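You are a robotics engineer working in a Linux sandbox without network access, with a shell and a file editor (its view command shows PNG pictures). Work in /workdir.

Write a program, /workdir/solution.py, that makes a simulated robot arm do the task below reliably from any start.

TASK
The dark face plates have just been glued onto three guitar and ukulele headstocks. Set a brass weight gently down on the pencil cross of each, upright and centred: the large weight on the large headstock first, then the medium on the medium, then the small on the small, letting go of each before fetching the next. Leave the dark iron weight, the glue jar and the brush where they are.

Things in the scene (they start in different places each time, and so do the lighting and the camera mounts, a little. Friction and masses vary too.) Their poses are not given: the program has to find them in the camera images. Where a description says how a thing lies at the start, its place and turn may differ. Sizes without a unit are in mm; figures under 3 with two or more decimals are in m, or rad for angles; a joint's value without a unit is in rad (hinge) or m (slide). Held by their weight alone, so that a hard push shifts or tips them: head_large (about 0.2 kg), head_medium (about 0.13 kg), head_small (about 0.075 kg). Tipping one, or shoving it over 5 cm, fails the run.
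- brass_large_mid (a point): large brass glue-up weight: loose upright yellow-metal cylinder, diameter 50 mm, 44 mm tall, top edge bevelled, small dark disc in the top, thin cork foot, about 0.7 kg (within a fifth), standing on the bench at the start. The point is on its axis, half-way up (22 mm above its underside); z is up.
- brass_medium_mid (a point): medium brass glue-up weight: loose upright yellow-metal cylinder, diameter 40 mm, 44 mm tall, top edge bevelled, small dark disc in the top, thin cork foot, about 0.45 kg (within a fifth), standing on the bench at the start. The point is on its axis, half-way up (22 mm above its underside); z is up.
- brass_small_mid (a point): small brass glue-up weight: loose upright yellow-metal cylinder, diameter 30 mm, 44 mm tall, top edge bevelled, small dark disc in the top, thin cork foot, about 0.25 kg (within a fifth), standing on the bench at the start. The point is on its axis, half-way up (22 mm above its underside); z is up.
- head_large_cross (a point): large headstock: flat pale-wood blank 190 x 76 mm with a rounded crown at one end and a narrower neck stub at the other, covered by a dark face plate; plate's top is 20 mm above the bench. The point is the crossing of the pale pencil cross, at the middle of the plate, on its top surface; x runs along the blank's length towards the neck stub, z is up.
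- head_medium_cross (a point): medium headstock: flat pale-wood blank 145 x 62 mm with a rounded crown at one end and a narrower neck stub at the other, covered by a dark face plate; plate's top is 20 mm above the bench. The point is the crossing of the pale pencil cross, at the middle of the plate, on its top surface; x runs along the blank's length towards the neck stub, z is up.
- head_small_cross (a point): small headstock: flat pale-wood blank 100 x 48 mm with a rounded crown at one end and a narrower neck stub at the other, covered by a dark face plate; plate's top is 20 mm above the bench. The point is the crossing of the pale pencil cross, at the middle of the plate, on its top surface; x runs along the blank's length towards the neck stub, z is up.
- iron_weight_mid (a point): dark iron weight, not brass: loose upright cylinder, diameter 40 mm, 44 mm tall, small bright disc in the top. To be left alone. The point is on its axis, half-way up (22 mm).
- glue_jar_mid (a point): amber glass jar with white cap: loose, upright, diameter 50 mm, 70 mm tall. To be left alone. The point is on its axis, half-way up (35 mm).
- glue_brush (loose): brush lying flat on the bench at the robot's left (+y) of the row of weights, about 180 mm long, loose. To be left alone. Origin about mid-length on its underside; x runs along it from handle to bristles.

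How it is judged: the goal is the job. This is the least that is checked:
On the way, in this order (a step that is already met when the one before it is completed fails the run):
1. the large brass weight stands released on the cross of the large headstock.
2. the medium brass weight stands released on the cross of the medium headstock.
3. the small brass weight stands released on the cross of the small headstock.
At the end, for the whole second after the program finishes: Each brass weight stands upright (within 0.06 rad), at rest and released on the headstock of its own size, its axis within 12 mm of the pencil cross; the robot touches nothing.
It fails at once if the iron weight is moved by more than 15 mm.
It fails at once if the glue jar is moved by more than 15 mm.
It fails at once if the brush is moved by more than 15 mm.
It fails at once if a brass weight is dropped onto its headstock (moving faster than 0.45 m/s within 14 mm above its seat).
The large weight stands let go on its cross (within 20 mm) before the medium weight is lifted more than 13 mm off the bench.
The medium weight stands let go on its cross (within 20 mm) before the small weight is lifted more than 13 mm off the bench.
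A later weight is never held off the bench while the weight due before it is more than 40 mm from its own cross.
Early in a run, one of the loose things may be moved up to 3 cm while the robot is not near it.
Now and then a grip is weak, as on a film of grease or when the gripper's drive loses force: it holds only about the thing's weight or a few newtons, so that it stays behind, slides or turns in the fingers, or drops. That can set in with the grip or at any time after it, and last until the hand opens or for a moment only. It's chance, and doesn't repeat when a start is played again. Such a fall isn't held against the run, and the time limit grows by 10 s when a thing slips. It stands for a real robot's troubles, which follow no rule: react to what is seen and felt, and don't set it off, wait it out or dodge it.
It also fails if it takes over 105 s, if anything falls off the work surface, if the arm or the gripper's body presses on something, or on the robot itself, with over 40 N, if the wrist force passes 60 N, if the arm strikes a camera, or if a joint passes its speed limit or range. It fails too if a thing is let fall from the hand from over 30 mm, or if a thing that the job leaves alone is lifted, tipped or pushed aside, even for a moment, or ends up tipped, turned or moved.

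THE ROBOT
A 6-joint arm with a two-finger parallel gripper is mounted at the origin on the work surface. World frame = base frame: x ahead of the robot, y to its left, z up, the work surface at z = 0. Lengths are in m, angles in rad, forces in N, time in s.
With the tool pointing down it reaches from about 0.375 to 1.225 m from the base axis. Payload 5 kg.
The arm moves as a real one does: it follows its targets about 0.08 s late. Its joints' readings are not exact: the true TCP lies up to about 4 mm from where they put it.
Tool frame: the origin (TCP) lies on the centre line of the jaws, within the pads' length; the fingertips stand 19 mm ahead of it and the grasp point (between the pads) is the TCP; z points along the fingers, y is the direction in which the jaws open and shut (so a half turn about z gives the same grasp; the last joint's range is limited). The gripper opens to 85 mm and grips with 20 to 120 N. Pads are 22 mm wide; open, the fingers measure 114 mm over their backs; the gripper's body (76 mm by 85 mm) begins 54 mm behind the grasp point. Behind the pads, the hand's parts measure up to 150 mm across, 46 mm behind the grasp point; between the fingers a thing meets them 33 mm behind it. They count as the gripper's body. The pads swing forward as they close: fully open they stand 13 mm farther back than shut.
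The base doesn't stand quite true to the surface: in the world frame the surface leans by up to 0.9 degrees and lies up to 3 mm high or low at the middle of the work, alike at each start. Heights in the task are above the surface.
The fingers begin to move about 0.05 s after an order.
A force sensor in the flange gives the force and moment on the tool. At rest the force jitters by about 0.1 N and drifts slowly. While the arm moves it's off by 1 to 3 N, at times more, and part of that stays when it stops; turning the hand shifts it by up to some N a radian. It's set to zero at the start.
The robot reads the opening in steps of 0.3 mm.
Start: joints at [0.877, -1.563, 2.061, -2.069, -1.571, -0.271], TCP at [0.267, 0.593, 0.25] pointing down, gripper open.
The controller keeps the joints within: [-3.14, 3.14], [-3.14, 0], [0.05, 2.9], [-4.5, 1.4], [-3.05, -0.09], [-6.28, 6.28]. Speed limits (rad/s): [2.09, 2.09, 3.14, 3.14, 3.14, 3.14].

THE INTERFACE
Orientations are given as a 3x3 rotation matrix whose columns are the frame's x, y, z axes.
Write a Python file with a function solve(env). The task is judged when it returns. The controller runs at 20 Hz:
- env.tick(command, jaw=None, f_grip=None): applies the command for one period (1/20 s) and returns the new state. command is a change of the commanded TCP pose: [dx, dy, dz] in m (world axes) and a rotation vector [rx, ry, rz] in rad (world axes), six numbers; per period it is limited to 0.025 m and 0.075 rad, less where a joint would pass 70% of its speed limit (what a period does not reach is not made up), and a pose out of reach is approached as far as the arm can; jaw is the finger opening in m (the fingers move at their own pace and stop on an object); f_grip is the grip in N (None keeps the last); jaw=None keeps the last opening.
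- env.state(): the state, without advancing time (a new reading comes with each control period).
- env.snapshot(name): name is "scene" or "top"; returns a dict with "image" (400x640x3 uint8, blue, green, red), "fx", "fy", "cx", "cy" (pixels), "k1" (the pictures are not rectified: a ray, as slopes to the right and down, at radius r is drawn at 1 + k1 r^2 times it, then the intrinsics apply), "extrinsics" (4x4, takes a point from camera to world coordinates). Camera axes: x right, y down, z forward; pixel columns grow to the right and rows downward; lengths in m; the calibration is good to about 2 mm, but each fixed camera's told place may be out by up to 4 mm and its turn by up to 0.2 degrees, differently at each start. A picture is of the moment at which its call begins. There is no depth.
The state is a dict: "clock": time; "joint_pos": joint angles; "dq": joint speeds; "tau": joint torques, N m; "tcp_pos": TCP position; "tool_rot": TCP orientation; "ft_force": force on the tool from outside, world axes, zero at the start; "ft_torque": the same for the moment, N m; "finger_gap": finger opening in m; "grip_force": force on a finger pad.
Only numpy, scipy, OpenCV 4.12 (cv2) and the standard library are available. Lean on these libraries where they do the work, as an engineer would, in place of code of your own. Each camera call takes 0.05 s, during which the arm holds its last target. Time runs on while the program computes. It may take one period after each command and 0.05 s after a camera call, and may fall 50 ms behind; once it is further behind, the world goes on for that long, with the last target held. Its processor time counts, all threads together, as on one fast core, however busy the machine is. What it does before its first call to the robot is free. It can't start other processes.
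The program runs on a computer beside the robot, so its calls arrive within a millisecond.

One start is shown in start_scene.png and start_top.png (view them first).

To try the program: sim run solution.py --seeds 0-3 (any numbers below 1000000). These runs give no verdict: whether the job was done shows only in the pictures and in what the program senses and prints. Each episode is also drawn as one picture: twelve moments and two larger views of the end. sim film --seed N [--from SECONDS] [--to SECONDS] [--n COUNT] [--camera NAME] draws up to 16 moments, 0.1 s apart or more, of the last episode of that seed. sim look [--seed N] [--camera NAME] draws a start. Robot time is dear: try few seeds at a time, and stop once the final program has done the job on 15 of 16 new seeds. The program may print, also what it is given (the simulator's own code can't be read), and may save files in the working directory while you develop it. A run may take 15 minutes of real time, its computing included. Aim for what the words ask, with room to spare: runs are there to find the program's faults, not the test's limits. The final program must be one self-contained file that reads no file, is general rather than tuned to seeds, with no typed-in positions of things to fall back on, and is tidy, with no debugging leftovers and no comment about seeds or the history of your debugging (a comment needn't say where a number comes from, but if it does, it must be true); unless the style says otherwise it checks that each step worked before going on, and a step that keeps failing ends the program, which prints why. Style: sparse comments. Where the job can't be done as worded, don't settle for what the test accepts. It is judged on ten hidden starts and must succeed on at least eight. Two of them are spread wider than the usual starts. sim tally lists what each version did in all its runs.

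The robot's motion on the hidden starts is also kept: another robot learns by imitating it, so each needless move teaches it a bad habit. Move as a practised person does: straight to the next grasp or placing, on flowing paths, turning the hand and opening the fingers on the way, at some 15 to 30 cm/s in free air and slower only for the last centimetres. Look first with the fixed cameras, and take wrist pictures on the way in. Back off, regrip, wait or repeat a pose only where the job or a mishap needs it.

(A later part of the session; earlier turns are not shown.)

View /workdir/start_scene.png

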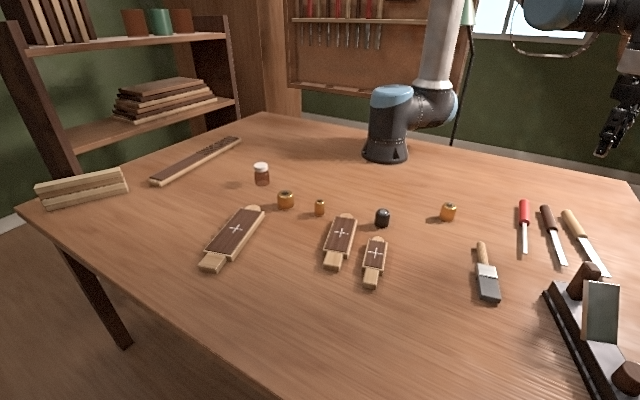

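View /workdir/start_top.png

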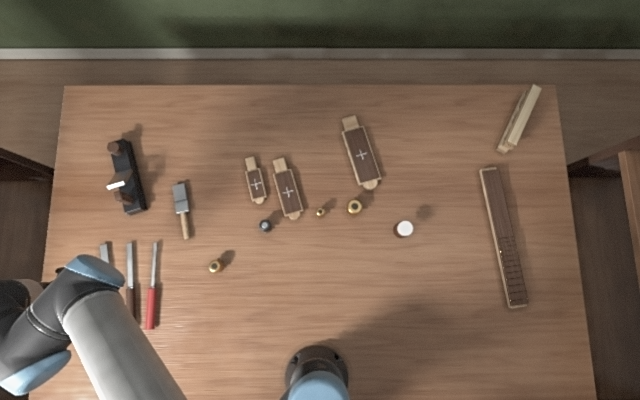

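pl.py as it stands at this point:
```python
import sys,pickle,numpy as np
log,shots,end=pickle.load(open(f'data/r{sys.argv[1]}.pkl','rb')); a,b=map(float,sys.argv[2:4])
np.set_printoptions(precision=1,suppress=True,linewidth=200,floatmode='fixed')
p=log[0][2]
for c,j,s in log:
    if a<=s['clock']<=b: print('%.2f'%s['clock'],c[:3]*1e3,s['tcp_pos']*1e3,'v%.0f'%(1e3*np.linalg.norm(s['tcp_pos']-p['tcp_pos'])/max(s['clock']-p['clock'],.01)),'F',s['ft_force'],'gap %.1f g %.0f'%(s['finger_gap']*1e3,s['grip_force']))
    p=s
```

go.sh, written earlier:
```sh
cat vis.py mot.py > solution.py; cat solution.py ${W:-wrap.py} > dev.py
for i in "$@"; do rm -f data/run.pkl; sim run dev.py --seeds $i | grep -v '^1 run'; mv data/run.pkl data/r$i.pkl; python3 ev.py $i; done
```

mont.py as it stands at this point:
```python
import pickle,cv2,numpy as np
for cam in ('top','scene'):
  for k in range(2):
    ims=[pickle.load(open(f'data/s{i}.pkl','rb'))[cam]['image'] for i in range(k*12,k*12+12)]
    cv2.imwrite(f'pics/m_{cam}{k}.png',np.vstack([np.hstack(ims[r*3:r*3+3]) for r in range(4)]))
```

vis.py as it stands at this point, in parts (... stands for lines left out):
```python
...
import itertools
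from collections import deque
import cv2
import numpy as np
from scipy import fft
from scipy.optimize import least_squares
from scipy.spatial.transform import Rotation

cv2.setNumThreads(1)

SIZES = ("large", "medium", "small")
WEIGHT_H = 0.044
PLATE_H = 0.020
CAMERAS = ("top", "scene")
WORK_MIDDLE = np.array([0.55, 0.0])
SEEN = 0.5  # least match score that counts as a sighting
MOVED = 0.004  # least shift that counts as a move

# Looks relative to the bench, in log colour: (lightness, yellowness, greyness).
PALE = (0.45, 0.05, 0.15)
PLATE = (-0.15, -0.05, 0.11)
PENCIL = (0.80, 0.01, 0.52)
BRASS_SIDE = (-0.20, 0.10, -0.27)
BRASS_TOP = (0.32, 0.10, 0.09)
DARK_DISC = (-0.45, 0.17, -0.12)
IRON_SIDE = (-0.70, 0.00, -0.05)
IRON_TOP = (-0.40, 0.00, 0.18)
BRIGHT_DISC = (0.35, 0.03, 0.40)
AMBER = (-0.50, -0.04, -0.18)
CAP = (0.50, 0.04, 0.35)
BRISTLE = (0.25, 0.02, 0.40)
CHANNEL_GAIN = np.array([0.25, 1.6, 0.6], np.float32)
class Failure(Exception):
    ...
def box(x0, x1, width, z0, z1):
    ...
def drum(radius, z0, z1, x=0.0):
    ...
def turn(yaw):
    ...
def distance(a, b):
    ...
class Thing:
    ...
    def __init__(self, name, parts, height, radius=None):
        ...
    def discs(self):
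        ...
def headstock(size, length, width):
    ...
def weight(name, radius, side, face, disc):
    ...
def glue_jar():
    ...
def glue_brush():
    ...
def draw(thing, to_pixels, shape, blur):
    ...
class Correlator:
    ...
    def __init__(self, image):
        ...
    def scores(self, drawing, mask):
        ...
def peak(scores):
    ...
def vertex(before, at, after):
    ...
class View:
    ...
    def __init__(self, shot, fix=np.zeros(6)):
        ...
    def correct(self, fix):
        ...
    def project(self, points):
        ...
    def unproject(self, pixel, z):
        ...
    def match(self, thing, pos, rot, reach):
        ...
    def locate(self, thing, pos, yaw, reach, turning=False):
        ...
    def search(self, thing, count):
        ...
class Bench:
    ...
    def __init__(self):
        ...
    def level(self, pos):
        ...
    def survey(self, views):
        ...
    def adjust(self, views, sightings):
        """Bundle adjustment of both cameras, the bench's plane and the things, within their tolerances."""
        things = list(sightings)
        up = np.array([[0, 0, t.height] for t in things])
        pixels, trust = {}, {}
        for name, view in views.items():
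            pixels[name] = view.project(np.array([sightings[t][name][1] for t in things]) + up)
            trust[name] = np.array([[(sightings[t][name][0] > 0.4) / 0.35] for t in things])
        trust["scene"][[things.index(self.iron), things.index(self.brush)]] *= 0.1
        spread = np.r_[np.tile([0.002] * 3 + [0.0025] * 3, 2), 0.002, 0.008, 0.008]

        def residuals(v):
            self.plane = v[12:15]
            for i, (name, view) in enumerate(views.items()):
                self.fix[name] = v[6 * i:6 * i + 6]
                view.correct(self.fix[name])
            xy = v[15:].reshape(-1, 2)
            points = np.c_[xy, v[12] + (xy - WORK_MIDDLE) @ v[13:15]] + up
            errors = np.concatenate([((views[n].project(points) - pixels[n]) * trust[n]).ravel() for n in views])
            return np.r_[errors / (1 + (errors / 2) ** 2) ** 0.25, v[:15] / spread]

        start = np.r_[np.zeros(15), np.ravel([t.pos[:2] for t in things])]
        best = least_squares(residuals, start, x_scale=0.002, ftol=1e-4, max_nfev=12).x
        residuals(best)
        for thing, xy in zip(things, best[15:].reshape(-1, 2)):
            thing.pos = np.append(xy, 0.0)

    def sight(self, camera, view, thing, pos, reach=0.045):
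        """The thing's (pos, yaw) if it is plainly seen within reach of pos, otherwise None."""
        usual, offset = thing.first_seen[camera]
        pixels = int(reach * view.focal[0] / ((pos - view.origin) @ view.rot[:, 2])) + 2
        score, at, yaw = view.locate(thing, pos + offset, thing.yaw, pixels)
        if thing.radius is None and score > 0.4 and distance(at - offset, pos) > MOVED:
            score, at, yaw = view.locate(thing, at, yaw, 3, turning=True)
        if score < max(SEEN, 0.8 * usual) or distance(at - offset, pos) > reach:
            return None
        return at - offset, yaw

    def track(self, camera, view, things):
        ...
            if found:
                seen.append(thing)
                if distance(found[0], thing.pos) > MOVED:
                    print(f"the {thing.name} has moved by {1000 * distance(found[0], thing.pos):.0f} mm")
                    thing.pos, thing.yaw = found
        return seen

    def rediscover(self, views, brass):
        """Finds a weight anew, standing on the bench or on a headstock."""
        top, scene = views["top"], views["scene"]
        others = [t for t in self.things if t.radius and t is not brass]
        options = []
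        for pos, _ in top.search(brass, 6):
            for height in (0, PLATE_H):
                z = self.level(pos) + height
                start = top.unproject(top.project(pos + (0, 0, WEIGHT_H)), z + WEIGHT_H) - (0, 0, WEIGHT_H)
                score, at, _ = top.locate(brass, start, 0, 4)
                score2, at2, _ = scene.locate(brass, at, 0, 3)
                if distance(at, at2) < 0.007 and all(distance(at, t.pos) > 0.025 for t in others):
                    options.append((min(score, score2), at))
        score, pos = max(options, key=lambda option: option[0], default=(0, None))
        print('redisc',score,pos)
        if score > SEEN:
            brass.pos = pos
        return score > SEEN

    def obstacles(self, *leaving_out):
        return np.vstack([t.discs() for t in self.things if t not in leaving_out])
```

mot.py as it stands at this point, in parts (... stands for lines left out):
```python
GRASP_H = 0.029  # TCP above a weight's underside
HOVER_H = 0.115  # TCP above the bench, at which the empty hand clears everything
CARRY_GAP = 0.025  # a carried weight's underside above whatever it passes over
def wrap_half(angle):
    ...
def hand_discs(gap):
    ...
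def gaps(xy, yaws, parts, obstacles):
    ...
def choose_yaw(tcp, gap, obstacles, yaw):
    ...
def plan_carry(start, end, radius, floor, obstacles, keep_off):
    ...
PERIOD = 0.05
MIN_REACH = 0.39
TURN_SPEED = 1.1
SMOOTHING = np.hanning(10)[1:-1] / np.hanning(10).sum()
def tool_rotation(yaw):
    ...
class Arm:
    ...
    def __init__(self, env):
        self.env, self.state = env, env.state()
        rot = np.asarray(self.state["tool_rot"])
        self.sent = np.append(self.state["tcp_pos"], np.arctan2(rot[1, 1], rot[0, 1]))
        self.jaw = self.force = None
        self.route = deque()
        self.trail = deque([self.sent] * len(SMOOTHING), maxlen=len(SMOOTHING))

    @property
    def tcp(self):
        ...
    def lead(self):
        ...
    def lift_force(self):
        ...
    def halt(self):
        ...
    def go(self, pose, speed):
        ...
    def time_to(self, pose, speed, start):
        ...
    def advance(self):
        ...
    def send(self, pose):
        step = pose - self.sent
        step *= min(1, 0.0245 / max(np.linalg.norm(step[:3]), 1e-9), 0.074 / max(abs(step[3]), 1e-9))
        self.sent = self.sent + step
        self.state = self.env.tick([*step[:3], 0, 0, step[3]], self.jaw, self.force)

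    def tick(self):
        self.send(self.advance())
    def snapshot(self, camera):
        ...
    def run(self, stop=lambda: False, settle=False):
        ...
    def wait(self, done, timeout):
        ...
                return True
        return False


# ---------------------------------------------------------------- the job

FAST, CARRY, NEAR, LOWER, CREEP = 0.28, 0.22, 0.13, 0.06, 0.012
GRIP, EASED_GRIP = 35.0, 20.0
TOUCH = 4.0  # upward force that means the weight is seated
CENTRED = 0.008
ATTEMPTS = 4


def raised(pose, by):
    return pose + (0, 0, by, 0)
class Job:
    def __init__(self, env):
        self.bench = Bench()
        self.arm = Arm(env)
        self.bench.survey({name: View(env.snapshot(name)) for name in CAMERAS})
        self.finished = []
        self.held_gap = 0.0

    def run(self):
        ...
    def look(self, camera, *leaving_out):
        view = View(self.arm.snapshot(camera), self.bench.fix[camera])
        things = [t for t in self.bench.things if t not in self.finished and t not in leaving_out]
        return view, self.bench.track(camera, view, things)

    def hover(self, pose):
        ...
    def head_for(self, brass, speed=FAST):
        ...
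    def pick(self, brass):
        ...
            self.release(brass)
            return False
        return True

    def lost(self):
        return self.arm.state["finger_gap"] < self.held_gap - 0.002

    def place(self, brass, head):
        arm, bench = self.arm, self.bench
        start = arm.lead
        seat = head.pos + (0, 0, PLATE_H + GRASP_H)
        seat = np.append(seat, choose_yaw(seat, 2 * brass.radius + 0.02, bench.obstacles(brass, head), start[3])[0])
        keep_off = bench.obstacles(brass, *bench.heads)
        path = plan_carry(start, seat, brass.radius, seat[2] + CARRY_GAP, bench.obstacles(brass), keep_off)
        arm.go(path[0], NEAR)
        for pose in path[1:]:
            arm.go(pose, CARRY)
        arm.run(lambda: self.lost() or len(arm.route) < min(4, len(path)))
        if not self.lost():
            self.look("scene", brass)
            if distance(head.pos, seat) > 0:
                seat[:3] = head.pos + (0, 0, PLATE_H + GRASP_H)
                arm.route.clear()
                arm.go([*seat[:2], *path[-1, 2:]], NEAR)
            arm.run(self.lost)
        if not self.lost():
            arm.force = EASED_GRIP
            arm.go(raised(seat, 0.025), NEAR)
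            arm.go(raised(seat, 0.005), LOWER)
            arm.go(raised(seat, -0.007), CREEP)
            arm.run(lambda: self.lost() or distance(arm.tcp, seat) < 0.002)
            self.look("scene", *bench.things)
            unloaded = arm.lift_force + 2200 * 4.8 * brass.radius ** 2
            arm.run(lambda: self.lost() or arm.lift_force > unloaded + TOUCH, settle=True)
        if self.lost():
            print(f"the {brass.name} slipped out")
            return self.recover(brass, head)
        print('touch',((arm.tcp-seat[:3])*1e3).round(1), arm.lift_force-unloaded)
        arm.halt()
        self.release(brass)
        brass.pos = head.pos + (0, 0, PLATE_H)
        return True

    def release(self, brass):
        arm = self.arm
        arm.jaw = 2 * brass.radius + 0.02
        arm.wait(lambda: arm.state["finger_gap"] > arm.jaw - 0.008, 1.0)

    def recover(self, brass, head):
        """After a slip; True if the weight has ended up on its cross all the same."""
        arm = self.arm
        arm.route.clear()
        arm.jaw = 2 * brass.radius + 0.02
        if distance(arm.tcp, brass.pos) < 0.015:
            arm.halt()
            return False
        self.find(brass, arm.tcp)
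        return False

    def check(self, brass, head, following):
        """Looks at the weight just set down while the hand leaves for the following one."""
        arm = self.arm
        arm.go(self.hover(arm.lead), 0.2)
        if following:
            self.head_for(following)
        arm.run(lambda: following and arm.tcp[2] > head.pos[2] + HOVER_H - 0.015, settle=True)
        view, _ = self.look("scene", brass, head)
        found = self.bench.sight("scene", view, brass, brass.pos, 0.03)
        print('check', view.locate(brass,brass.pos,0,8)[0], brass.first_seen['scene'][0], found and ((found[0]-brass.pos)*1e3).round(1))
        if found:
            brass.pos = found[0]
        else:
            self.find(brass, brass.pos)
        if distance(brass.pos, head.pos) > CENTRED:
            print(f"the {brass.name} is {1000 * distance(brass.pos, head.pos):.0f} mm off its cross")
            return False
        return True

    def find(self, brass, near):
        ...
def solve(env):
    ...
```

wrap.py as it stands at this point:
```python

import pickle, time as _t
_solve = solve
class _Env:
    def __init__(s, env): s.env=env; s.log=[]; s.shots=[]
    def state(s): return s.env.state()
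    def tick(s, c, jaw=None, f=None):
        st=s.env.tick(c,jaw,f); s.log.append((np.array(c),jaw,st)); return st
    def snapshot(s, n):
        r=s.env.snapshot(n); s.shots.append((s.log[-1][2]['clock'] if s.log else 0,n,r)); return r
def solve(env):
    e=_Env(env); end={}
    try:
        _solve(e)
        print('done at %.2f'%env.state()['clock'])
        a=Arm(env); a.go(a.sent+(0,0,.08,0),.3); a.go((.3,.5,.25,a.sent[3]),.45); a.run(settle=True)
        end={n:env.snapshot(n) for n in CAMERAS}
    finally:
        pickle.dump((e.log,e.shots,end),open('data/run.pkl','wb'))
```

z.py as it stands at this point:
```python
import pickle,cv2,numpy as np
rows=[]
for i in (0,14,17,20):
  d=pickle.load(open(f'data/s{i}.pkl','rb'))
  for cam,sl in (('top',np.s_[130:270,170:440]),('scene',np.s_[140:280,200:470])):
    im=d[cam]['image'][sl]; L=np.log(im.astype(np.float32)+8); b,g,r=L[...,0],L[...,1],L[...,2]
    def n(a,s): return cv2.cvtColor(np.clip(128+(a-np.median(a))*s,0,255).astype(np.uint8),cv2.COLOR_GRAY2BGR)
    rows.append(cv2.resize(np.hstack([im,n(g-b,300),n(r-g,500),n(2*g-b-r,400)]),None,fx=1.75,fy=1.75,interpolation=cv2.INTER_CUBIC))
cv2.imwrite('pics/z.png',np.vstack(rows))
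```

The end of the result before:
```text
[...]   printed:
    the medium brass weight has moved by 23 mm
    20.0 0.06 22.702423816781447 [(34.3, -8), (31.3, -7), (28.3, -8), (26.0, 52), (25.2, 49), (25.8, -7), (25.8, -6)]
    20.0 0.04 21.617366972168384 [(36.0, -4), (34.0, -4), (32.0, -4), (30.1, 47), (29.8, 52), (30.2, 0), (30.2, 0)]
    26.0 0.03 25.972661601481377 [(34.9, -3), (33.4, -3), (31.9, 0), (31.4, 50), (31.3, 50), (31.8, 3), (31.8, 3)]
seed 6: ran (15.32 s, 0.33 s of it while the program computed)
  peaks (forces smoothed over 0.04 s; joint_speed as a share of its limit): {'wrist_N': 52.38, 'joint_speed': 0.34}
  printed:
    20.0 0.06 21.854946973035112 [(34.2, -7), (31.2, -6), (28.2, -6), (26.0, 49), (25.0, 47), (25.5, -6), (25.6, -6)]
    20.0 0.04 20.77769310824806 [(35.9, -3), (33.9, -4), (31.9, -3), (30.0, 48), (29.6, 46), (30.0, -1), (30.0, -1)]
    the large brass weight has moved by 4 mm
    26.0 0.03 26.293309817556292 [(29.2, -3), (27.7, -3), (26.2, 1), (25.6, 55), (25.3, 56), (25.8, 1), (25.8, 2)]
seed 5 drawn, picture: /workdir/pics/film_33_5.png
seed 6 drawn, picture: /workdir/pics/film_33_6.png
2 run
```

```bash
cd /workdir; cat > t5.py <<'E'
import pickle,sys
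np_=__import__('numpy'); np_.set_printoptions(precision=2,suppress=True,linewidth=200)
src=open('vis.py').read()
D=[pickle.load(open(f'data/s{i}.pkl','rb')) for i in range(24)]
for pri in ('0.002, 0.008, 0.008','0.004, 0.012, 0.012','0.02, 0.05, 0.05'):
    g={}; exec(src.replace('0.002, 0.008, 0.008',pri),g); np=g['np']; R=[];P=[]
    for d in D:
        b=g['Bench'](); b.survey({n:g['View'](d[n]) for n in ('top','scene')}); R.append(np.r_[b.plane,b.fix['top'],b.fix['scene']]*1e3); P.append(b.heads[0].pos*1e3)
    print(pri,np.mean(R,0),np.std(R,0),np.mean(P,0),np.array(P)[:5,0],sep='\n')
E
python3 t5.py
```

```text
0.002, 0.008, 0.008
[ 0.53  5.51 -6.87 -0.34  1.03 -0.43 -1.17 -0.48 -0.87  0.56 -0.03  0.42  1.17  0.48  0.04]
[0.64 1.8  2.34 0.71 0.74 0.47 0.9  0.91 0.65 0.39 0.5  0.58 0.91 0.91 1.01]
[607.74  40.74   0.86]
[571.71 561.81 593.27 679.42 574.07]
0.004, 0.012, 0.012
[ 1.39  7.01 -7.62 -0.31  0.87 -0.3  -0.99 -0.42 -0.88  0.28  0.02  0.29  1.    0.42  0.34]
[1.57 2.33 2.54 0.71 0.65 0.46 0.77 0.9  0.65 0.36 0.32 0.58 0.77 0.9  0.76]
[607.93  40.87   1.8 ]
[572.34 561.79 593.5  679.65 574.51]
0.02, 0.05, 0.05
[ 2.77  9.02 -8.35 -0.25  0.62 -0.18 -0.7  -0.31 -0.89 -0.04  0.15  0.16  0.7   0.31  0.85]
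[2.96 3.3  2.7  0.71 0.56 0.46 0.65 0.9  0.66 0.36 0.14 0.58 0.65 0.9  0.65]
[608.24  41.07   3.28]
[573.25 561.93 593.93 679.95 575.16]
```

```bash
cd /workdir; python3 - <<'E'
s=open('vis.py').read()
s=s.replace('0.002, 0.008, 0.008','0.003, 0.012, 0.012')
a=s.index('    def sight(');b=s.index('    def rediscover')
s=s[:a]+'''    def sight(self, camera, view, thing, reach=0.045):
        """Score, position and yaw of the best match within reach of where the thing should be."""
        offset = thing.first_seen[camera][1]
        pixels = int(reach * view.focal[0] / ((thing.pos - view.origin) @ view.rot[:, 2])) + 2
        score, at, yaw = view.locate(thing, thing.pos + offset, thing.yaw, pixels)
        if thing.radius is None and score > 0.4 and distance(at - offset, thing.pos) > MOVED:
            score, at, yaw = view.locate(thing, at, yaw, 3, turning=True)
        return score if distance(at - offset, thing.pos) < reach else 0.0, at - offset, yaw

    def track(self, camera, view, things):
        """Follows things that have been shifted; returns those that were seen."""
        seen = []
        for thing in things:
            score, pos, yaw = self.sight(camera, view, thing)
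            usual, shift = thing.first_seen[camera][0], distance(pos, thing.pos)
            if score < max(SEEN, 0.78 * usual):
                continue
            seen.append(thing)
            # A partly hidden thing can seem to shift a little, so a small shift needs a better match.
            if shift > 3 * MOVED or (shift > MOVED and score > 0.93 * usual):
                print(f"the {thing.name} has moved by {1000 * shift:.0f} mm", camera, round(score,2), round(usual,2))
                thing.pos, thing.yaw = pos, yaw
        return seen

'''+s[b:]
s=s.replace('''    def obstacles(self''','''    def sag(self, view, brass, pos):
        """How far below pos a weight in the hand is seen to hang; 0 unless it plainly does."""
        score, at, _ = view.locate(brass, pos, 0, 12)
        down = view.project(pos - (0, 0, 0.01)) - view.project(pos)
        sag = 0.01 * (view.project(at) - view.project(pos)) @ down / (down @ down)
        return sag if score > 0.45 and 0.005 < sag < 0.03 and distance(at, pos) < 2.5 * sag else 0.0

    def obstacles(self''')
open('vis.py','w').write(s)

s=open('mot.py').read()
s=s.replace("GRIP, EASED_GRIP = 35.0, 20.0","GRIP = 20.0  # ample for the weights, and the pads slide before a bump overloads the wrist")
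a=s.index('    def place(');b=s.index('    def release')
s=s[:a]+'''    def place(self, brass, head):
        seat = self.carry(brass, head)
        if not self.lost():
            self.lower(brass, *seat)
        if self.lost():
            print(f"the {brass.name} slipped out", self.arm.state['clock'], self.arm.tcp)
            return self.recover(brass, head)
        self.release(brass)
        brass.pos = head.pos + (0, 0, PLATE_H)
        return True

    def carry(self, brass, head):
        """Brings the weight over the cross; returns the pose that seats it and how far it has slid down."""
        arm, bench = self.arm, self.bench
        start, offset = arm.lead, self.aim + (0, 0, PLATE_H + GRASP_H)
        yaw, _ = choose_yaw(head.pos + offset, 2 * brass.radius + 0.02, bench.obstacles(brass, head), start[3])
        seat = np.append(head.pos + offset, yaw)
        path = plan_carry(start, seat, brass.radius, seat[2] + CARRY_GAP,
                          bench.obstacles(brass), bench.obstacles(brass, *bench.heads))
        arm.go(path[0], NEAR)
        for pose in path[1:]:
            arm.go(pose, CARRY)
        arm.run(lambda: self.lost() or len(arm.route) < 4)
        if self.lost():
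            return seat, 0.0
        view, _ = self.look("scene", brass)
        sag = bench.sag(view, brass, arm.tcp - (0, 0, GRASP_H))
        if sag: print('sag',sag)
        if distance(head.pos + offset, seat) > 0:
            seat[:3] = head.pos + offset
            arm.route.clear()
            arm.go([*seat[:2], *path[-1, 2:]], NEAR)
        arm.run(self.lost)
        return seat, sag

    def lower(self, brass, seat, sag):
        """Lowers the weight until the plate takes its load."""
        arm = self.arm
        unloaded = np.median(arm.felt) + BRASS_LOAD * brass.radius ** 2
        if arm.lead[2] > seat[2] + CARRY_GAP + sag:
            arm.go(raised(seat, CARRY_GAP + sag), NEAR)
        arm.go(raised(seat, min(0.005 + 1.3 * sag, CARRY_GAP)), LOWER)
        arm.go(raised(seat, -0.010), CREEP)
        while arm.run(lambda: self.lost() or arm.lift_force > unloaded + TOUCH, settle=True) and not self.lost():
            creeping = arm.sinking < 2.5 * CREEP
            print('touch',((arm.tcp-seat[:3])*1e3).round(1), round(arm.lift_force-unloaded,1), creeping)
            arm.halt()
            if creeping:
                return
            arm.tick()
            arm.tick()
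            arm.go(raised(seat, -0.010), CREEP)

'''+s[b:]
s=s.replace('''        found = self.bench.sight("scene", view, brass, brass.pos, 0.03)
        print('check', view.locate(brass,brass.pos,0,8)[0], brass.first_seen['scene'][0], found and ((found[0]-brass.pos)*1e3).round(1))
        if found:
            brass.pos = found[0]
''','''        score, pos, _ = self.bench.sight("scene", view, brass, 0.03)
        print('check', round(score,2), ((pos-brass.pos)*1e3).round(1))
        if score > SEEN:
            if distance(pos, brass.pos) < 0.013:
                self.aim -= 0.6 * (pos - brass.pos)
            brass.pos = pos
''')
s=s.replace("        self.held_gap = 0.0\n","        self.held_gap = 0.0\n        self.aim = np.zeros(3)  # offsets the error seen in earlier placings\n")
s=s.replace("CENTRED = ","BRASS_LOAD = 11000.0  # a brass weight's load over its radius squared\nCENTRED = ")
s=s.replace('''        self.route = deque()
''','''        self.route = deque()
        self.felt = deque(maxlen=7)
        self.sinking = 0.0
''')
s=s.replace('''self.jaw, self.force)
''','''self.jaw, self.force)
        self.felt.append(self.lift_force)
        self.sinking = -step[2] / PERIOD
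''')
s=s.replace("return view, self.bench.track(camera, view, things)","CLK[0]=self.arm.state['clock']\n        return view, self.bench.track(camera, view, things)")
open('mot.py','w').write(s)
s=open('vis.py').read().replace('camera, round(score,2)','camera, CLK, round(score,2)').replace('WEIGHT_H = ','CLK=[0]\nWEIGHT_H = ',1);open('vis.py','w').write(s)
E
bash go.sh 7 8 10 13 14 18
```

```text
seed 7: ran (23.27 s, 0.27 s of it while the program computed)
  peaks (forces smoothed over 0.04 s; joint_speed as a share of its limit): {'wrist_N': 15.56, 'joint_speed': 0.48}
  printed:
    the small headstock has moved by 25 mm scene [3.2667] 0.71 0.71
    touch [ 0.  0. -0.] 12.3 True
    check 0.77 [-2.7 -0.5 -0. ]
    touch [ 0.1 -0.  -0.5] 12.9 True
    check 0.75 [-0.3  0.3 -0. ]
    touch [-0.2  0.1 -0.9] 4.1 True
    check 0.74 [-0.1  1.8 -0. ]
    done at 19.32
seed 7 drawn, picture: /workdir/pics/film_34_7.png
  EVAL 7  [-2.7  0.4] (0.47 0.77, head moved 0) [-2.7  0.5] (0.45 0.71, head moved 1) [-2.8  0.7] (0.50 0.72, head moved 26) others [0.1 0.3 0.2]
seed 8: ran (21.24 s, 0.49 s of it while the program computed)
  peaks (forces smoothed over 0.04 s; joint_speed as a share of its limit): {'wrist_N': 12.67, 'joint_speed': 0.39}
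  printed:
    the large brass weight has moved by 18 mm scene [2.1917] 0.78 0.82
    sag 0.011532991123672223
    touch [-0.3  0.1  8.7] 9.5 True
    check 0.74 [-0.9 -0.9  0. ]
    touch [-0.2  0.1 -0.3] 8.5 True
    check 0.69 [-0.4 -0.8 -0. ]
    touch [-0.1  0.  -0.1] 12.3 True
    check 0.72 [ 1.5  0.9 -0. ]
    done at 18.24
seed 8 drawn, picture: /workdir/pics/film_35_8.png
  EVAL 8  [-1.5 -3.1] (0.51 0.77, head moved 0) [-1.2 -1.4] (0.57 0.78, head moved 0) [0.3 1. ] (0.49 0.67, head moved 1) others [0.2 0.5 0.2]
seed 10: ran (22.57 s, 0.33 s of it while the program computed)
  peaks (forces smoothed over 0.04 s; joint_speed as a share of its limit): {'wrist_N': 12.87, 'joint_speed': 0.47}
  printed:
    the small headstock has moved by 17 mm top [4.075] 0.81 0.82
    touch [-0.3  0.1  3.4] 11.9 True
    check 0.74 [-3.7 -2.3 -0. ]
    touch [-0.1 -0.  -0.1] 9.9 True
    check 0.66 [2.2 1.9 0. ]
    touch [-0.1  0.  -2. ] 9.7 True
    check 0.73 [0.8 0.3 0. ]
    done at 19.32
seed 10 drawn, picture: /workdir/pics/film_36_10.png
  EVAL 10  [-1.6 -1.5] (0.50 0.73, head moved 1) [-0.2  2.2] (0.45 0.75, head moved 2) [-1.9 -0.5] (0.47 0.62, head moved 16) others [0.  0.9 0.4]
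seed 13: ran (23.27 s, 0.23 s of it while the program computed)
  peaks (forces smoothed over 0.04 s; joint_speed as a share of its limit): {'wrist_N': 15.88, 'joint_speed': 0.48}
  printed:
    the small headstock has moved by 25 mm scene [4.925] 0.79 0.79
    touch [-0.1  0.1  0.4] 12.9 True
    check 0.71 [-1.5 -1.4 -0. ]
    touch [-0.2 -0.  -1.4] 9.4 True
    check 0.73 [ 0.  2. -0.]
    touch [0.  0.  1.1] 10.3 True
    check 0.79 [-2.8 -2.6  0. ]
    done at 19.27
seed 13 drawn, picture: /workdir/pics/film_37_13.png
  EVAL 13  [-1.9  0.6] (0.53 0.79, head moved 1) [-0.3  1.6] (0.42 0.76, head moved 1) [-3.5 -2.2] (0.62 0.69, head moved 26) others [0.1 0.5 0.2]
seed 14: ran (21.65 s, 0.45 s of it while the program computed)
  peaks (forces smoothed over 0.04 s; joint_speed as a share of its limit): {'wrist_N': 13.68, 'joint_speed': 0.42}
  printed:
    the small brass weight has moved by 15 mm scene [5.2] 0.75 0.78
    touch [-0.2 -0.  -0.8] 9.5 True
    check 0.7 [-3.3  1.6 -0. ]
    touch [-0.3  0.1  1.4] 6.6 True
    check 0.66 [-0.5 -0.9 -0. ]
    touch [ 0.  -0.  -1.8] 13.0 True
    check 0.64 [ 0.   0.6 -0. ]
    done at 18.30
seed 14 drawn, picture: /workdir/pics/film_38_14.png
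  EVAL 14  [-3.   2.5] (0.20 0.76, head moved 0) [-3.2 -1.5] (0.42 0.75, head moved 2) [-1.9 -0.3] (0.41 0.67, head moved 1) others [0.1 0.3 1.1]
seed 18: ran (22.53 s, 0.43 s of it while the program computed)
  peaks (forces smoothed over 0.04 s; joint_speed as a share of its limit): {'wrist_N': 14.49, 'joint_speed': 0.39}
  printed:
    the small headstock has moved by 16 mm scene [2.4833] 0.79 0.83
    touch [-0.3  0.2  0.8] 6.8 True
    check 0.69 [-2.  -1.4 -0. ]
    the brush has moved by 5 mm scene [11.3833] 0.71 0.75
    touch [ 0.  0. -0.] 10.5 True
    check 0.6 [1.8 1.2 0. ]
    the brush has moved by 5 mm top [15.4833] 0.74 0.76
    touch [-0.1  0.  -0.2] 11.7 True
    check 0.72 [-1.  -2.4  0. ]
    done at 19.13
seed 18 drawn, picture: /workdir/pics/film_39_18.png
  EVAL 18  [-2.6 -1.1] (0.52 0.72, head moved 1) [-1.3  2.2] (0.36 0.72, head moved 3) [-4.3 -2.7] (0.43 0.59, head moved 19) others [0.1 0.8 0.3]
```

```bash
cd /workdir; sed -i 's/^TOUCH = 4.0/TOUCH = 5.5/' mot.py
python3 - <<'E'
s=open('wrap.py').read()
s=s.replace("        st=s.env.tick(c,jaw,f)","""        if s.log:
            p=s.log[-1][2]; s.n=s.n+1 if p['grip_force']>10 else 0
            k=round(p['finger_gap']*100)
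            if s.n==1: s.when=s.rng.integers(16,36)
            if s.n and s.n==s.when and k not in s.done: s.done.add(k); s.open=2; s.g=p['finger_gap']; print('DROP',k,p['clock'],p['tcp_pos'].round(3))
        if s.open: s.open-=1; jaw=s.g+.004
        st=s.env.tick(c,jaw,f)""").replace("s.shots=[]","s.shots=[]; s.n=0; s.open=0; s.done=set(); s.rng=np.random.default_rng()")
s=s.replace("""        st=s.env.tick(c,jaw,f);""","""        st=s.env.tick(c,jaw,f)
        if s.done and st['finger_gap']>s.g and jaw<=s.g+.004: st=dict(st)
        pass;""")
open('wrapd.py','w').write(s)
E
W=wrapd.py bash go.sh 3 7 10 13 | grep -v -e touch -e check
```

```text
seed 3: ran (29.62 s, 0.38 s of it while the program computed)
  peaks (forces smoothed over 0.04 s; joint_speed as a share of its limit): {'wrist_N': 18.98, 'joint_speed': 0.36}
  printed:
    DROP 5 4.825 [ 0.451 -0.018  0.076]
    the large brass weight slipped out 5.075 [ 0.50566966 -0.02305824  0.0765072 ]
    redisc 0.8103683590888977 [ 4.77064630e-01 -1.62829797e-02  3.02509172e-04]
    DROP 4 16.575 [ 0.561 -0.224  0.076]
    DROP 3 21.775 [0.486 0.296 0.073]
    the small brass weight is 16 mm off its cross
    done at 26.88
seed 3 drawn, picture: /workdir/pics/film_40_3.png
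  EVAL 3  [-1.5 -0.3] (0.57 0.77, head moved 1) [-2.7 -5.7] (0.63 0.77, head moved 1) [-0.3  4.7] (0.47 0.70, head moved 1) others [0.  0.2 0.1]
seed 7: ran (30.42 s, 0.42 s of it while the program computed)
  peaks (forces smoothed over 0.04 s; joint_speed as a share of its limit): {'wrist_N': 36.39, 'joint_speed': 0.48}
  printed:
    the small headstock has moved by 25 mm scene [3.425] 0.72 0.71
    DROP 5 6.075 [ 0.594 -0.087  0.076]
    the medium brass weight slipped out 9.875 [0.41761159 0.11369108 0.06050462]
    DROP 4 13.125 [0.643 0.081 0.075]
    DROP 3 17.675 [ 0.488 -0.007  0.079]
    the small brass weight slipped out 17.925 [ 0.50404066 -0.05956235  0.07954144]
    redisc 0.7153340578079224 [ 0.49099073 -0.03763405  0.00136927]
    done at 26.48
seed 7 drawn, picture: /workdir/pics/film_41_7.png
  EVAL 7  [-3.7 -1.4] (0.48 0.77, head moved 0) [-1.3  4.4] (0.47 0.73, head moved 1) [-2.7 -3.9] (0.53 0.73, head moved 25) others [0.1 0.3 0.2]
seed 10: ran (27.83 s, 0.43 s of it while the program computed)
  peaks (forces smoothed over 0.04 s; joint_speed as a share of its limit): {'wrist_N': 30.48, 'joint_speed': 0.46}
  printed:
    the small headstock has moved by 17 mm top [4.1833] 0.81 0.82
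    DROP 5 5.9333 [ 0.665 -0.066  0.075]
    DROP 4 10.9333 [0.677 0.212 0.059]
    DROP 3 15.5333 [ 0.46  -0.165  0.075]
    the small brass weight slipped out 15.7833 [ 0.50521319 -0.13359187  0.07512558]
    redisc 0.808297872543335 [ 0.48946278 -0.14956812  0.00107608]
    the glue jar has moved by 41 mm scene [22.2833] 0.62 0.8
    done at 24.58
seed 10 drawn, picture: /workdir/pics/film_42_10.png
  EVAL 10  [-2.4 -3. ] (0.50 0.76, head moved 0) [-0.1  2.8] (0.45 0.75, head moved 2) [0.  0.8] (0.46 0.64, head moved 16) others [0.1 0.8 0.3]
seed 13: ran (39.68 s, 0.43 s of it while the program computed)
  peaks (forces smoothed over 0.04 s; joint_speed as a share of its limit): {'wrist_N': 14.15, 'joint_speed': 0.59}
  printed:
    the large brass weight slipped out 3.7333 [0.5472295  0.35233584 0.05430071]
    the small headstock has moved by 25 mm scene [4.0333] 0.8 0.79
    the large brass weight is not where it was
    redisc 0.7774803042411804 [ 0.54738712  0.35257682 -0.00099908]
    DROP 5 10.1333 [0.593 0.281 0.075]
    the large brass weight slipped out 10.3833 [0.61150817 0.2296244  0.07596677]
    redisc 0.8019924759864807 [5.95208750e-01 2.34031225e-01 4.43952575e-04]
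    DROP 4 22.0833 [ 0.618 -0.048  0.075]
    the medium brass weight slipped out 22.3333 [ 0.65077001 -0.00392495  0.075576  ]
    redisc 0.7998210787773132 [ 0.63273765 -0.02646759  0.0030324 ]
    redisc 0 None
    redisc 0 None
    stopped: cannot find the medium brass weight standing anywhere
    done at 36.03
seed 13 drawn, picture: /workdir/pics/film_43_13.png
  EVAL 13  [-2.1 -0.1] (0.53 0.79, head moved 1) [-19.7  15.8] (0.00 0.00, head moved 41) [ 17.2 -16.8] (0.84 0.08, head moved 25) others [0.1 0.5 0.2]
```

View /workdir/pics/film_43_13.png

```bash
cd /workdir; python3 pl.py 13 26 31 | awk 'NR%2'; python3 - <<'E'
import pickle,cv2,numpy as np
log,shots,end=pickle.load(open('data/r13.pkl','rb'))
S=[s for s in shots if s[0]>23][:12]
ims=[cv2.putText(cv2.resize(s['image'][110:290,180:460],None,fx=2,fy=2,interpolation=cv2.INTER_CUBIC),'%.1f'%t,(5,20),0,.7,(0,255,255),2) for t,n,s in S]
ims+=[ims[0]*0]*(-len(ims)%3)
cv2.imwrite('pics/z.png',np.vstack([np.hstack(ims[k:k+3]) for k in range(0,len(ims),3)]))
E
```

View /workdir/pics/z.png

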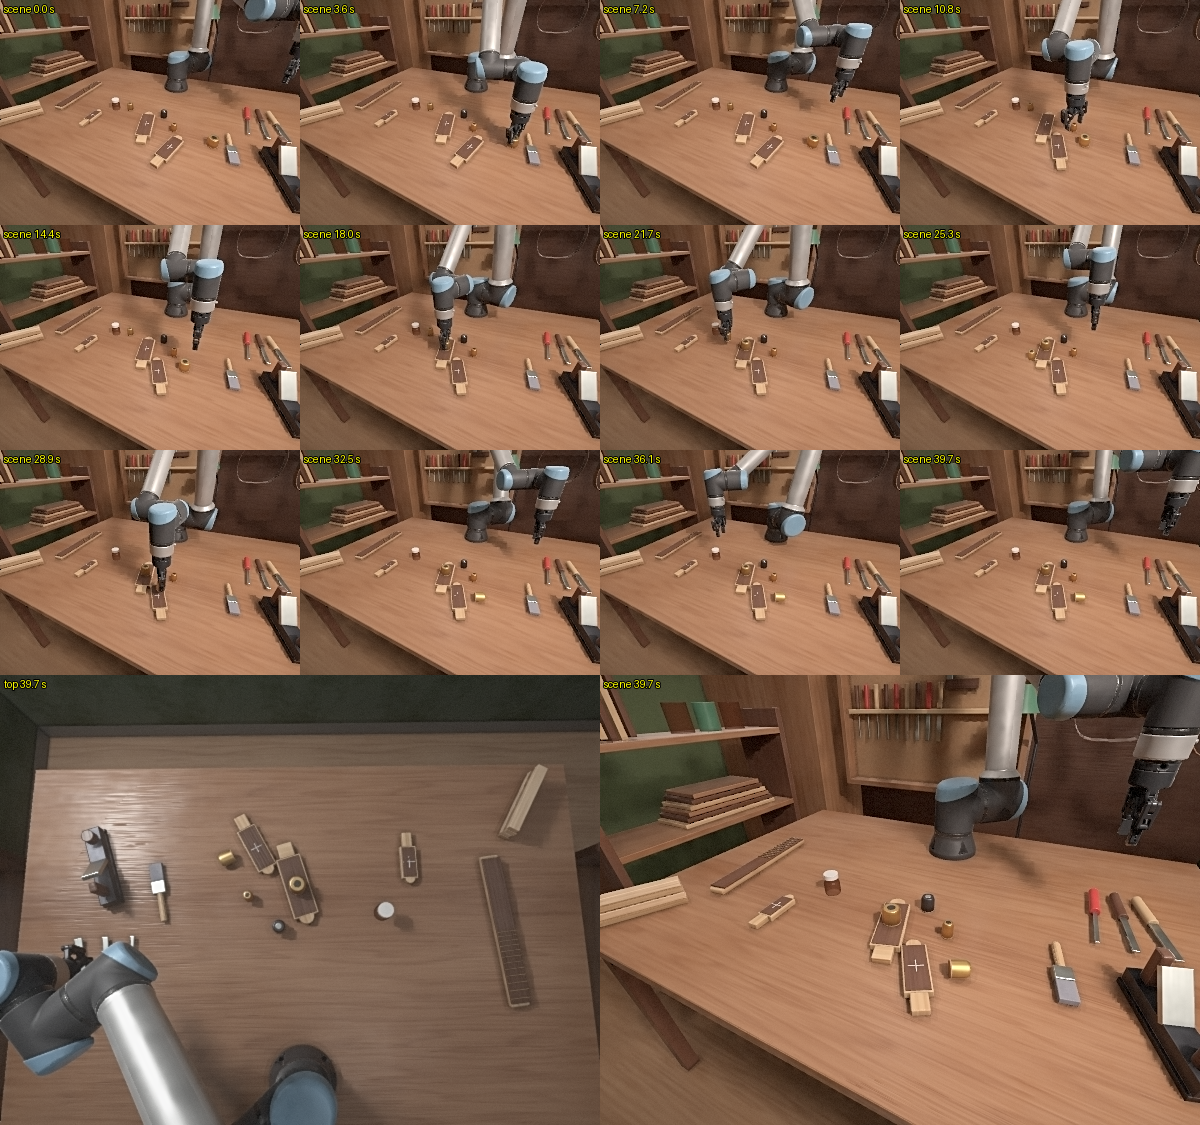

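```text
26.03 [  8.7 -10.9  -1.6] [561.9  62.7 131.2] v280 F [ 0.3 -2.2 -1.7] gap 70.0 g 0
26.13 [  8.7 -10.9  -1.6] [579.2  41.0 128.0] v280 F [-0.5 -1.6 -1.5] gap 70.0 g 0
26.23 [  8.5 -10.7  -1.6] [596.5  19.2 124.8] v280 F [ 2.2 -2.4 -1.7] gap 70.0 g 0
26.38 [  8.2 -10.3  -1.8] [619.6  -9.8 120.6] v231 F [-0.9  1.2  1.4] gap 70.0 g 0
26.48 [ 1.4 -1.8 -3.1] [629.3 -22.0 117.6] v146 F [ 2.3 -3.3  1.1] gap 70.0 g 0
26.58 [ 0.1 -0.1 -7.2] [632.8 -26.3 110.7] v92 F [ 2.2 -1.9  1.7] gap 70.0 g 0
26.68 [ 0.0  0.0 -9.3] [633.1 -26.6  96.4] v161 F [ 1.3 -2.4 -0.5] gap 70.0 g 0
26.78 [ 0.0  0.0 -7.8] [632.8 -26.5  78.5] v179 F [ 0.5 -3.2 -0.6] gap 70.0 g 0
26.88 [ 0.0  0.0 -6.1] [632.7 -26.5  62.9] v146 F [ 1.7 -1.7 -0.9] gap 70.0 g 0
26.98 [ 0.0  0.0 -5.1] [632.6 -26.4  50.6] v116 F [ 1.0 -1.8  0.1] gap 70.0 g 0
27.08 [ 0.0  0.0 -3.3] [632.6 -26.4  40.8] v91 F [ 0.9 -2.2  0.8] gap 70.0 g 0
27.18 [ 0.0  0.0 -1.1] [632.5 -26.4  34.4] v53 F [ 0.9 -1.6  0.0] gap 70.0 g 0
27.28 [ 0.0  0.0 -0.1] [632.6 -26.4  32.1] v14 F [ 1.4 -2.2 -0.0] gap 70.0 g 0
27.48 [0.0 0.0 0.0] [632.8 -26.4  32.1] v2 F [ 2.5 -1.6  1.0] gap 42.0 g 0
27.58 [0.0 0.0 0.2] [632.9 -26.5  32.2] v0 F [ 1.3 -2.0  3.0] gap 39.5 g 20
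27.68 [0.0 0.0 1.8] [632.5 -26.4  32.7] v10 F [ 0.7 -2.5 -2.4] gap 39.2 g 21
27.78 [0.0 0.0 4.7] [632.3 -26.3  36.6] v51 F [ 0.9 -2.2 -6.1] gap 39.2 g 22
27.88 [0.0 0.1 6.3] [632.2 -26.3  45.8] v104 F [ 1.4 -1.9 -4.5] gap 39.2 g 22
27.98 [0.9 1.6 5.4] [632.7 -25.8  58.0] v124 F [ 0.5 -3.0 -3.3] gap 39.2 g 22
28.08 [2.8 5.6 2.8] [635.1 -21.8  68.4] v114 F [ 0.4 -3.8 -4.6] gap 39.2 g 22
28.18 [3.8 9.2 0.6] [640.8 -10.4  74.0] v155 F [-1.3 -4.6 -4.8] gap 39.2 g 22
28.28 [ 3.0 10.5  0.0] [648.0   7.7  75.3] v206 F [ 0.9 -3.5 -3.9] gap 39.2 g 22
28.38 [ 1.8 10.8  0.0] [653.7  28.7  75.3] v219 F [ 0.6 -2.7 -4.9] gap 39.2 g 22
28.48 [ 0.8 10.9  0.0] [657.2  50.4  75.2] v220 F [ 1.9 -1.7 -5.1] gap 39.2 g 22
28.58 [ 0.2 11.0  0.0] [658.7  72.3  75.2] v220 F [ 0.5 -1.6 -3.5] gap 39.2 g 22
28.68 [-0.2 16.5  0.0] [659.1  94.7  75.2] v229 F [ 1.2 -5.6 -4.3] gap 39.2 g 22
28.83 [ 0.0 11.0  0.0] [658.8 126.0  75.2] v215 F [ 0.3 -1.9 -4.5] gap 39.2 g 22
28.93 [ 0.4 10.2 -0.1] [658.8 149.0  75.1] v223 F [ 2.1 -2.3 -3.7] gap 39.2 g 22
29.03 [ 0.4  6.6 -0.9] [659.5 168.6  74.8] v184 F [ 1.2 -0.7 -3.0] gap 39.2 g 22
29.13 [ 0.2  2.2 -2.1] [660.3 181.2  73.0] v108 F [ 0.6 -0.5 -3.6] gap 39.2 g 22
29.23 [ 0.0  0.1 -2.9] [660.7 185.7  68.7] v57 F [ 1.3 -1.1 -3.8] gap 39.2 g 22
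29.33 [ 0.0  0.0 -2.6] [660.7 186.3  63.0] v58 F [ 1.0 -2.7 -5.1] gap 39.2 g 22
29.43 [ 0.0  0.0 -1.6] [660.6 186.2  58.0] v47 F [ 0.9 -2.3 -5.0] gap 39.2 g 22
29.53 [ 0.0  0.0 -0.8] [660.6 186.2  54.7] v27 F [ 1.1 -2.9 -4.7] gap 39.2 g 22
29.63 [ 0.0  0.0 -0.6] [660.6 186.2  53.1] v14 F [ 1.2 -2.5 -4.2] gap 39.2 g 22
29.73 [ 0.0  0.0 -0.6] [660.7 186.2  51.9] v12 F [ 1.1 -2.0 -3.8] gap 39.2 g 22
29.83 [ 0.0  0.0 -0.6] [660.7 186.2  50.7] v12 F [ 1.0 -2.2 -4.1] gap 39.2 g 22
29.93 [ 0.0  0.0 -0.6] [660.7 186.2  49.5] v12 F [ 0.8 -2.1 -3.7] gap 39.2 g 22
30.03 [ 0.0  0.0 -0.6] [661.0 186.2  48.6] v8 F [-1.9 -1.2  8.9] gap 39.2 g 23
30.13 [0.0 0.0 0.0] [661.1 186.2  48.5] v3 F [ 0.9 -2.4  0.2] gap 45.1 g 0
30.23 [0.0 0.0 0.3] [661.0 186.2  48.7] v1 F [ 1.0 -2.3  0.3] gap 59.1 g 0
30.33 [0.0 0.0 3.1] [660.9 186.2  49.8] v19 F [ 0.8 -1.8 -1.0] gap 59.9 g 0
30.43 [0.0 0.0 7.9] [660.7 186.1  56.7] v90 F [ 1.7 -1.9 -2.2] gap 59.9 g 0
30.53 [-0.3 -0.1 10.5] [660.7 186.1  72.4] v177 F [ 1.6 -1.4 -2.9] gap 59.9 g 0
30.63 [-3.1 -0.6  8.2] [659.8 185.8  92.6] v203 F [ 3.2 -1.0  0.8] gap 59.9 g 0
30.73 [-13.5  -2.7   4.2] [652.5 184.3 108.5] v173 F [ 5.2 -2.3  1.0] gap 59.9 g 0
30.88 [-12.3  -1.3   0.2] [626.6 179.2 116.3] v219 F [ 1.1 -2.1 -1.1] gap 59.9 g 0
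30.98 [-11.8   2.7   0.9] [601.0 177.7 116.8] v251 F [ 1.2 -3.0 -1.1] gap 59.9 g 0
```

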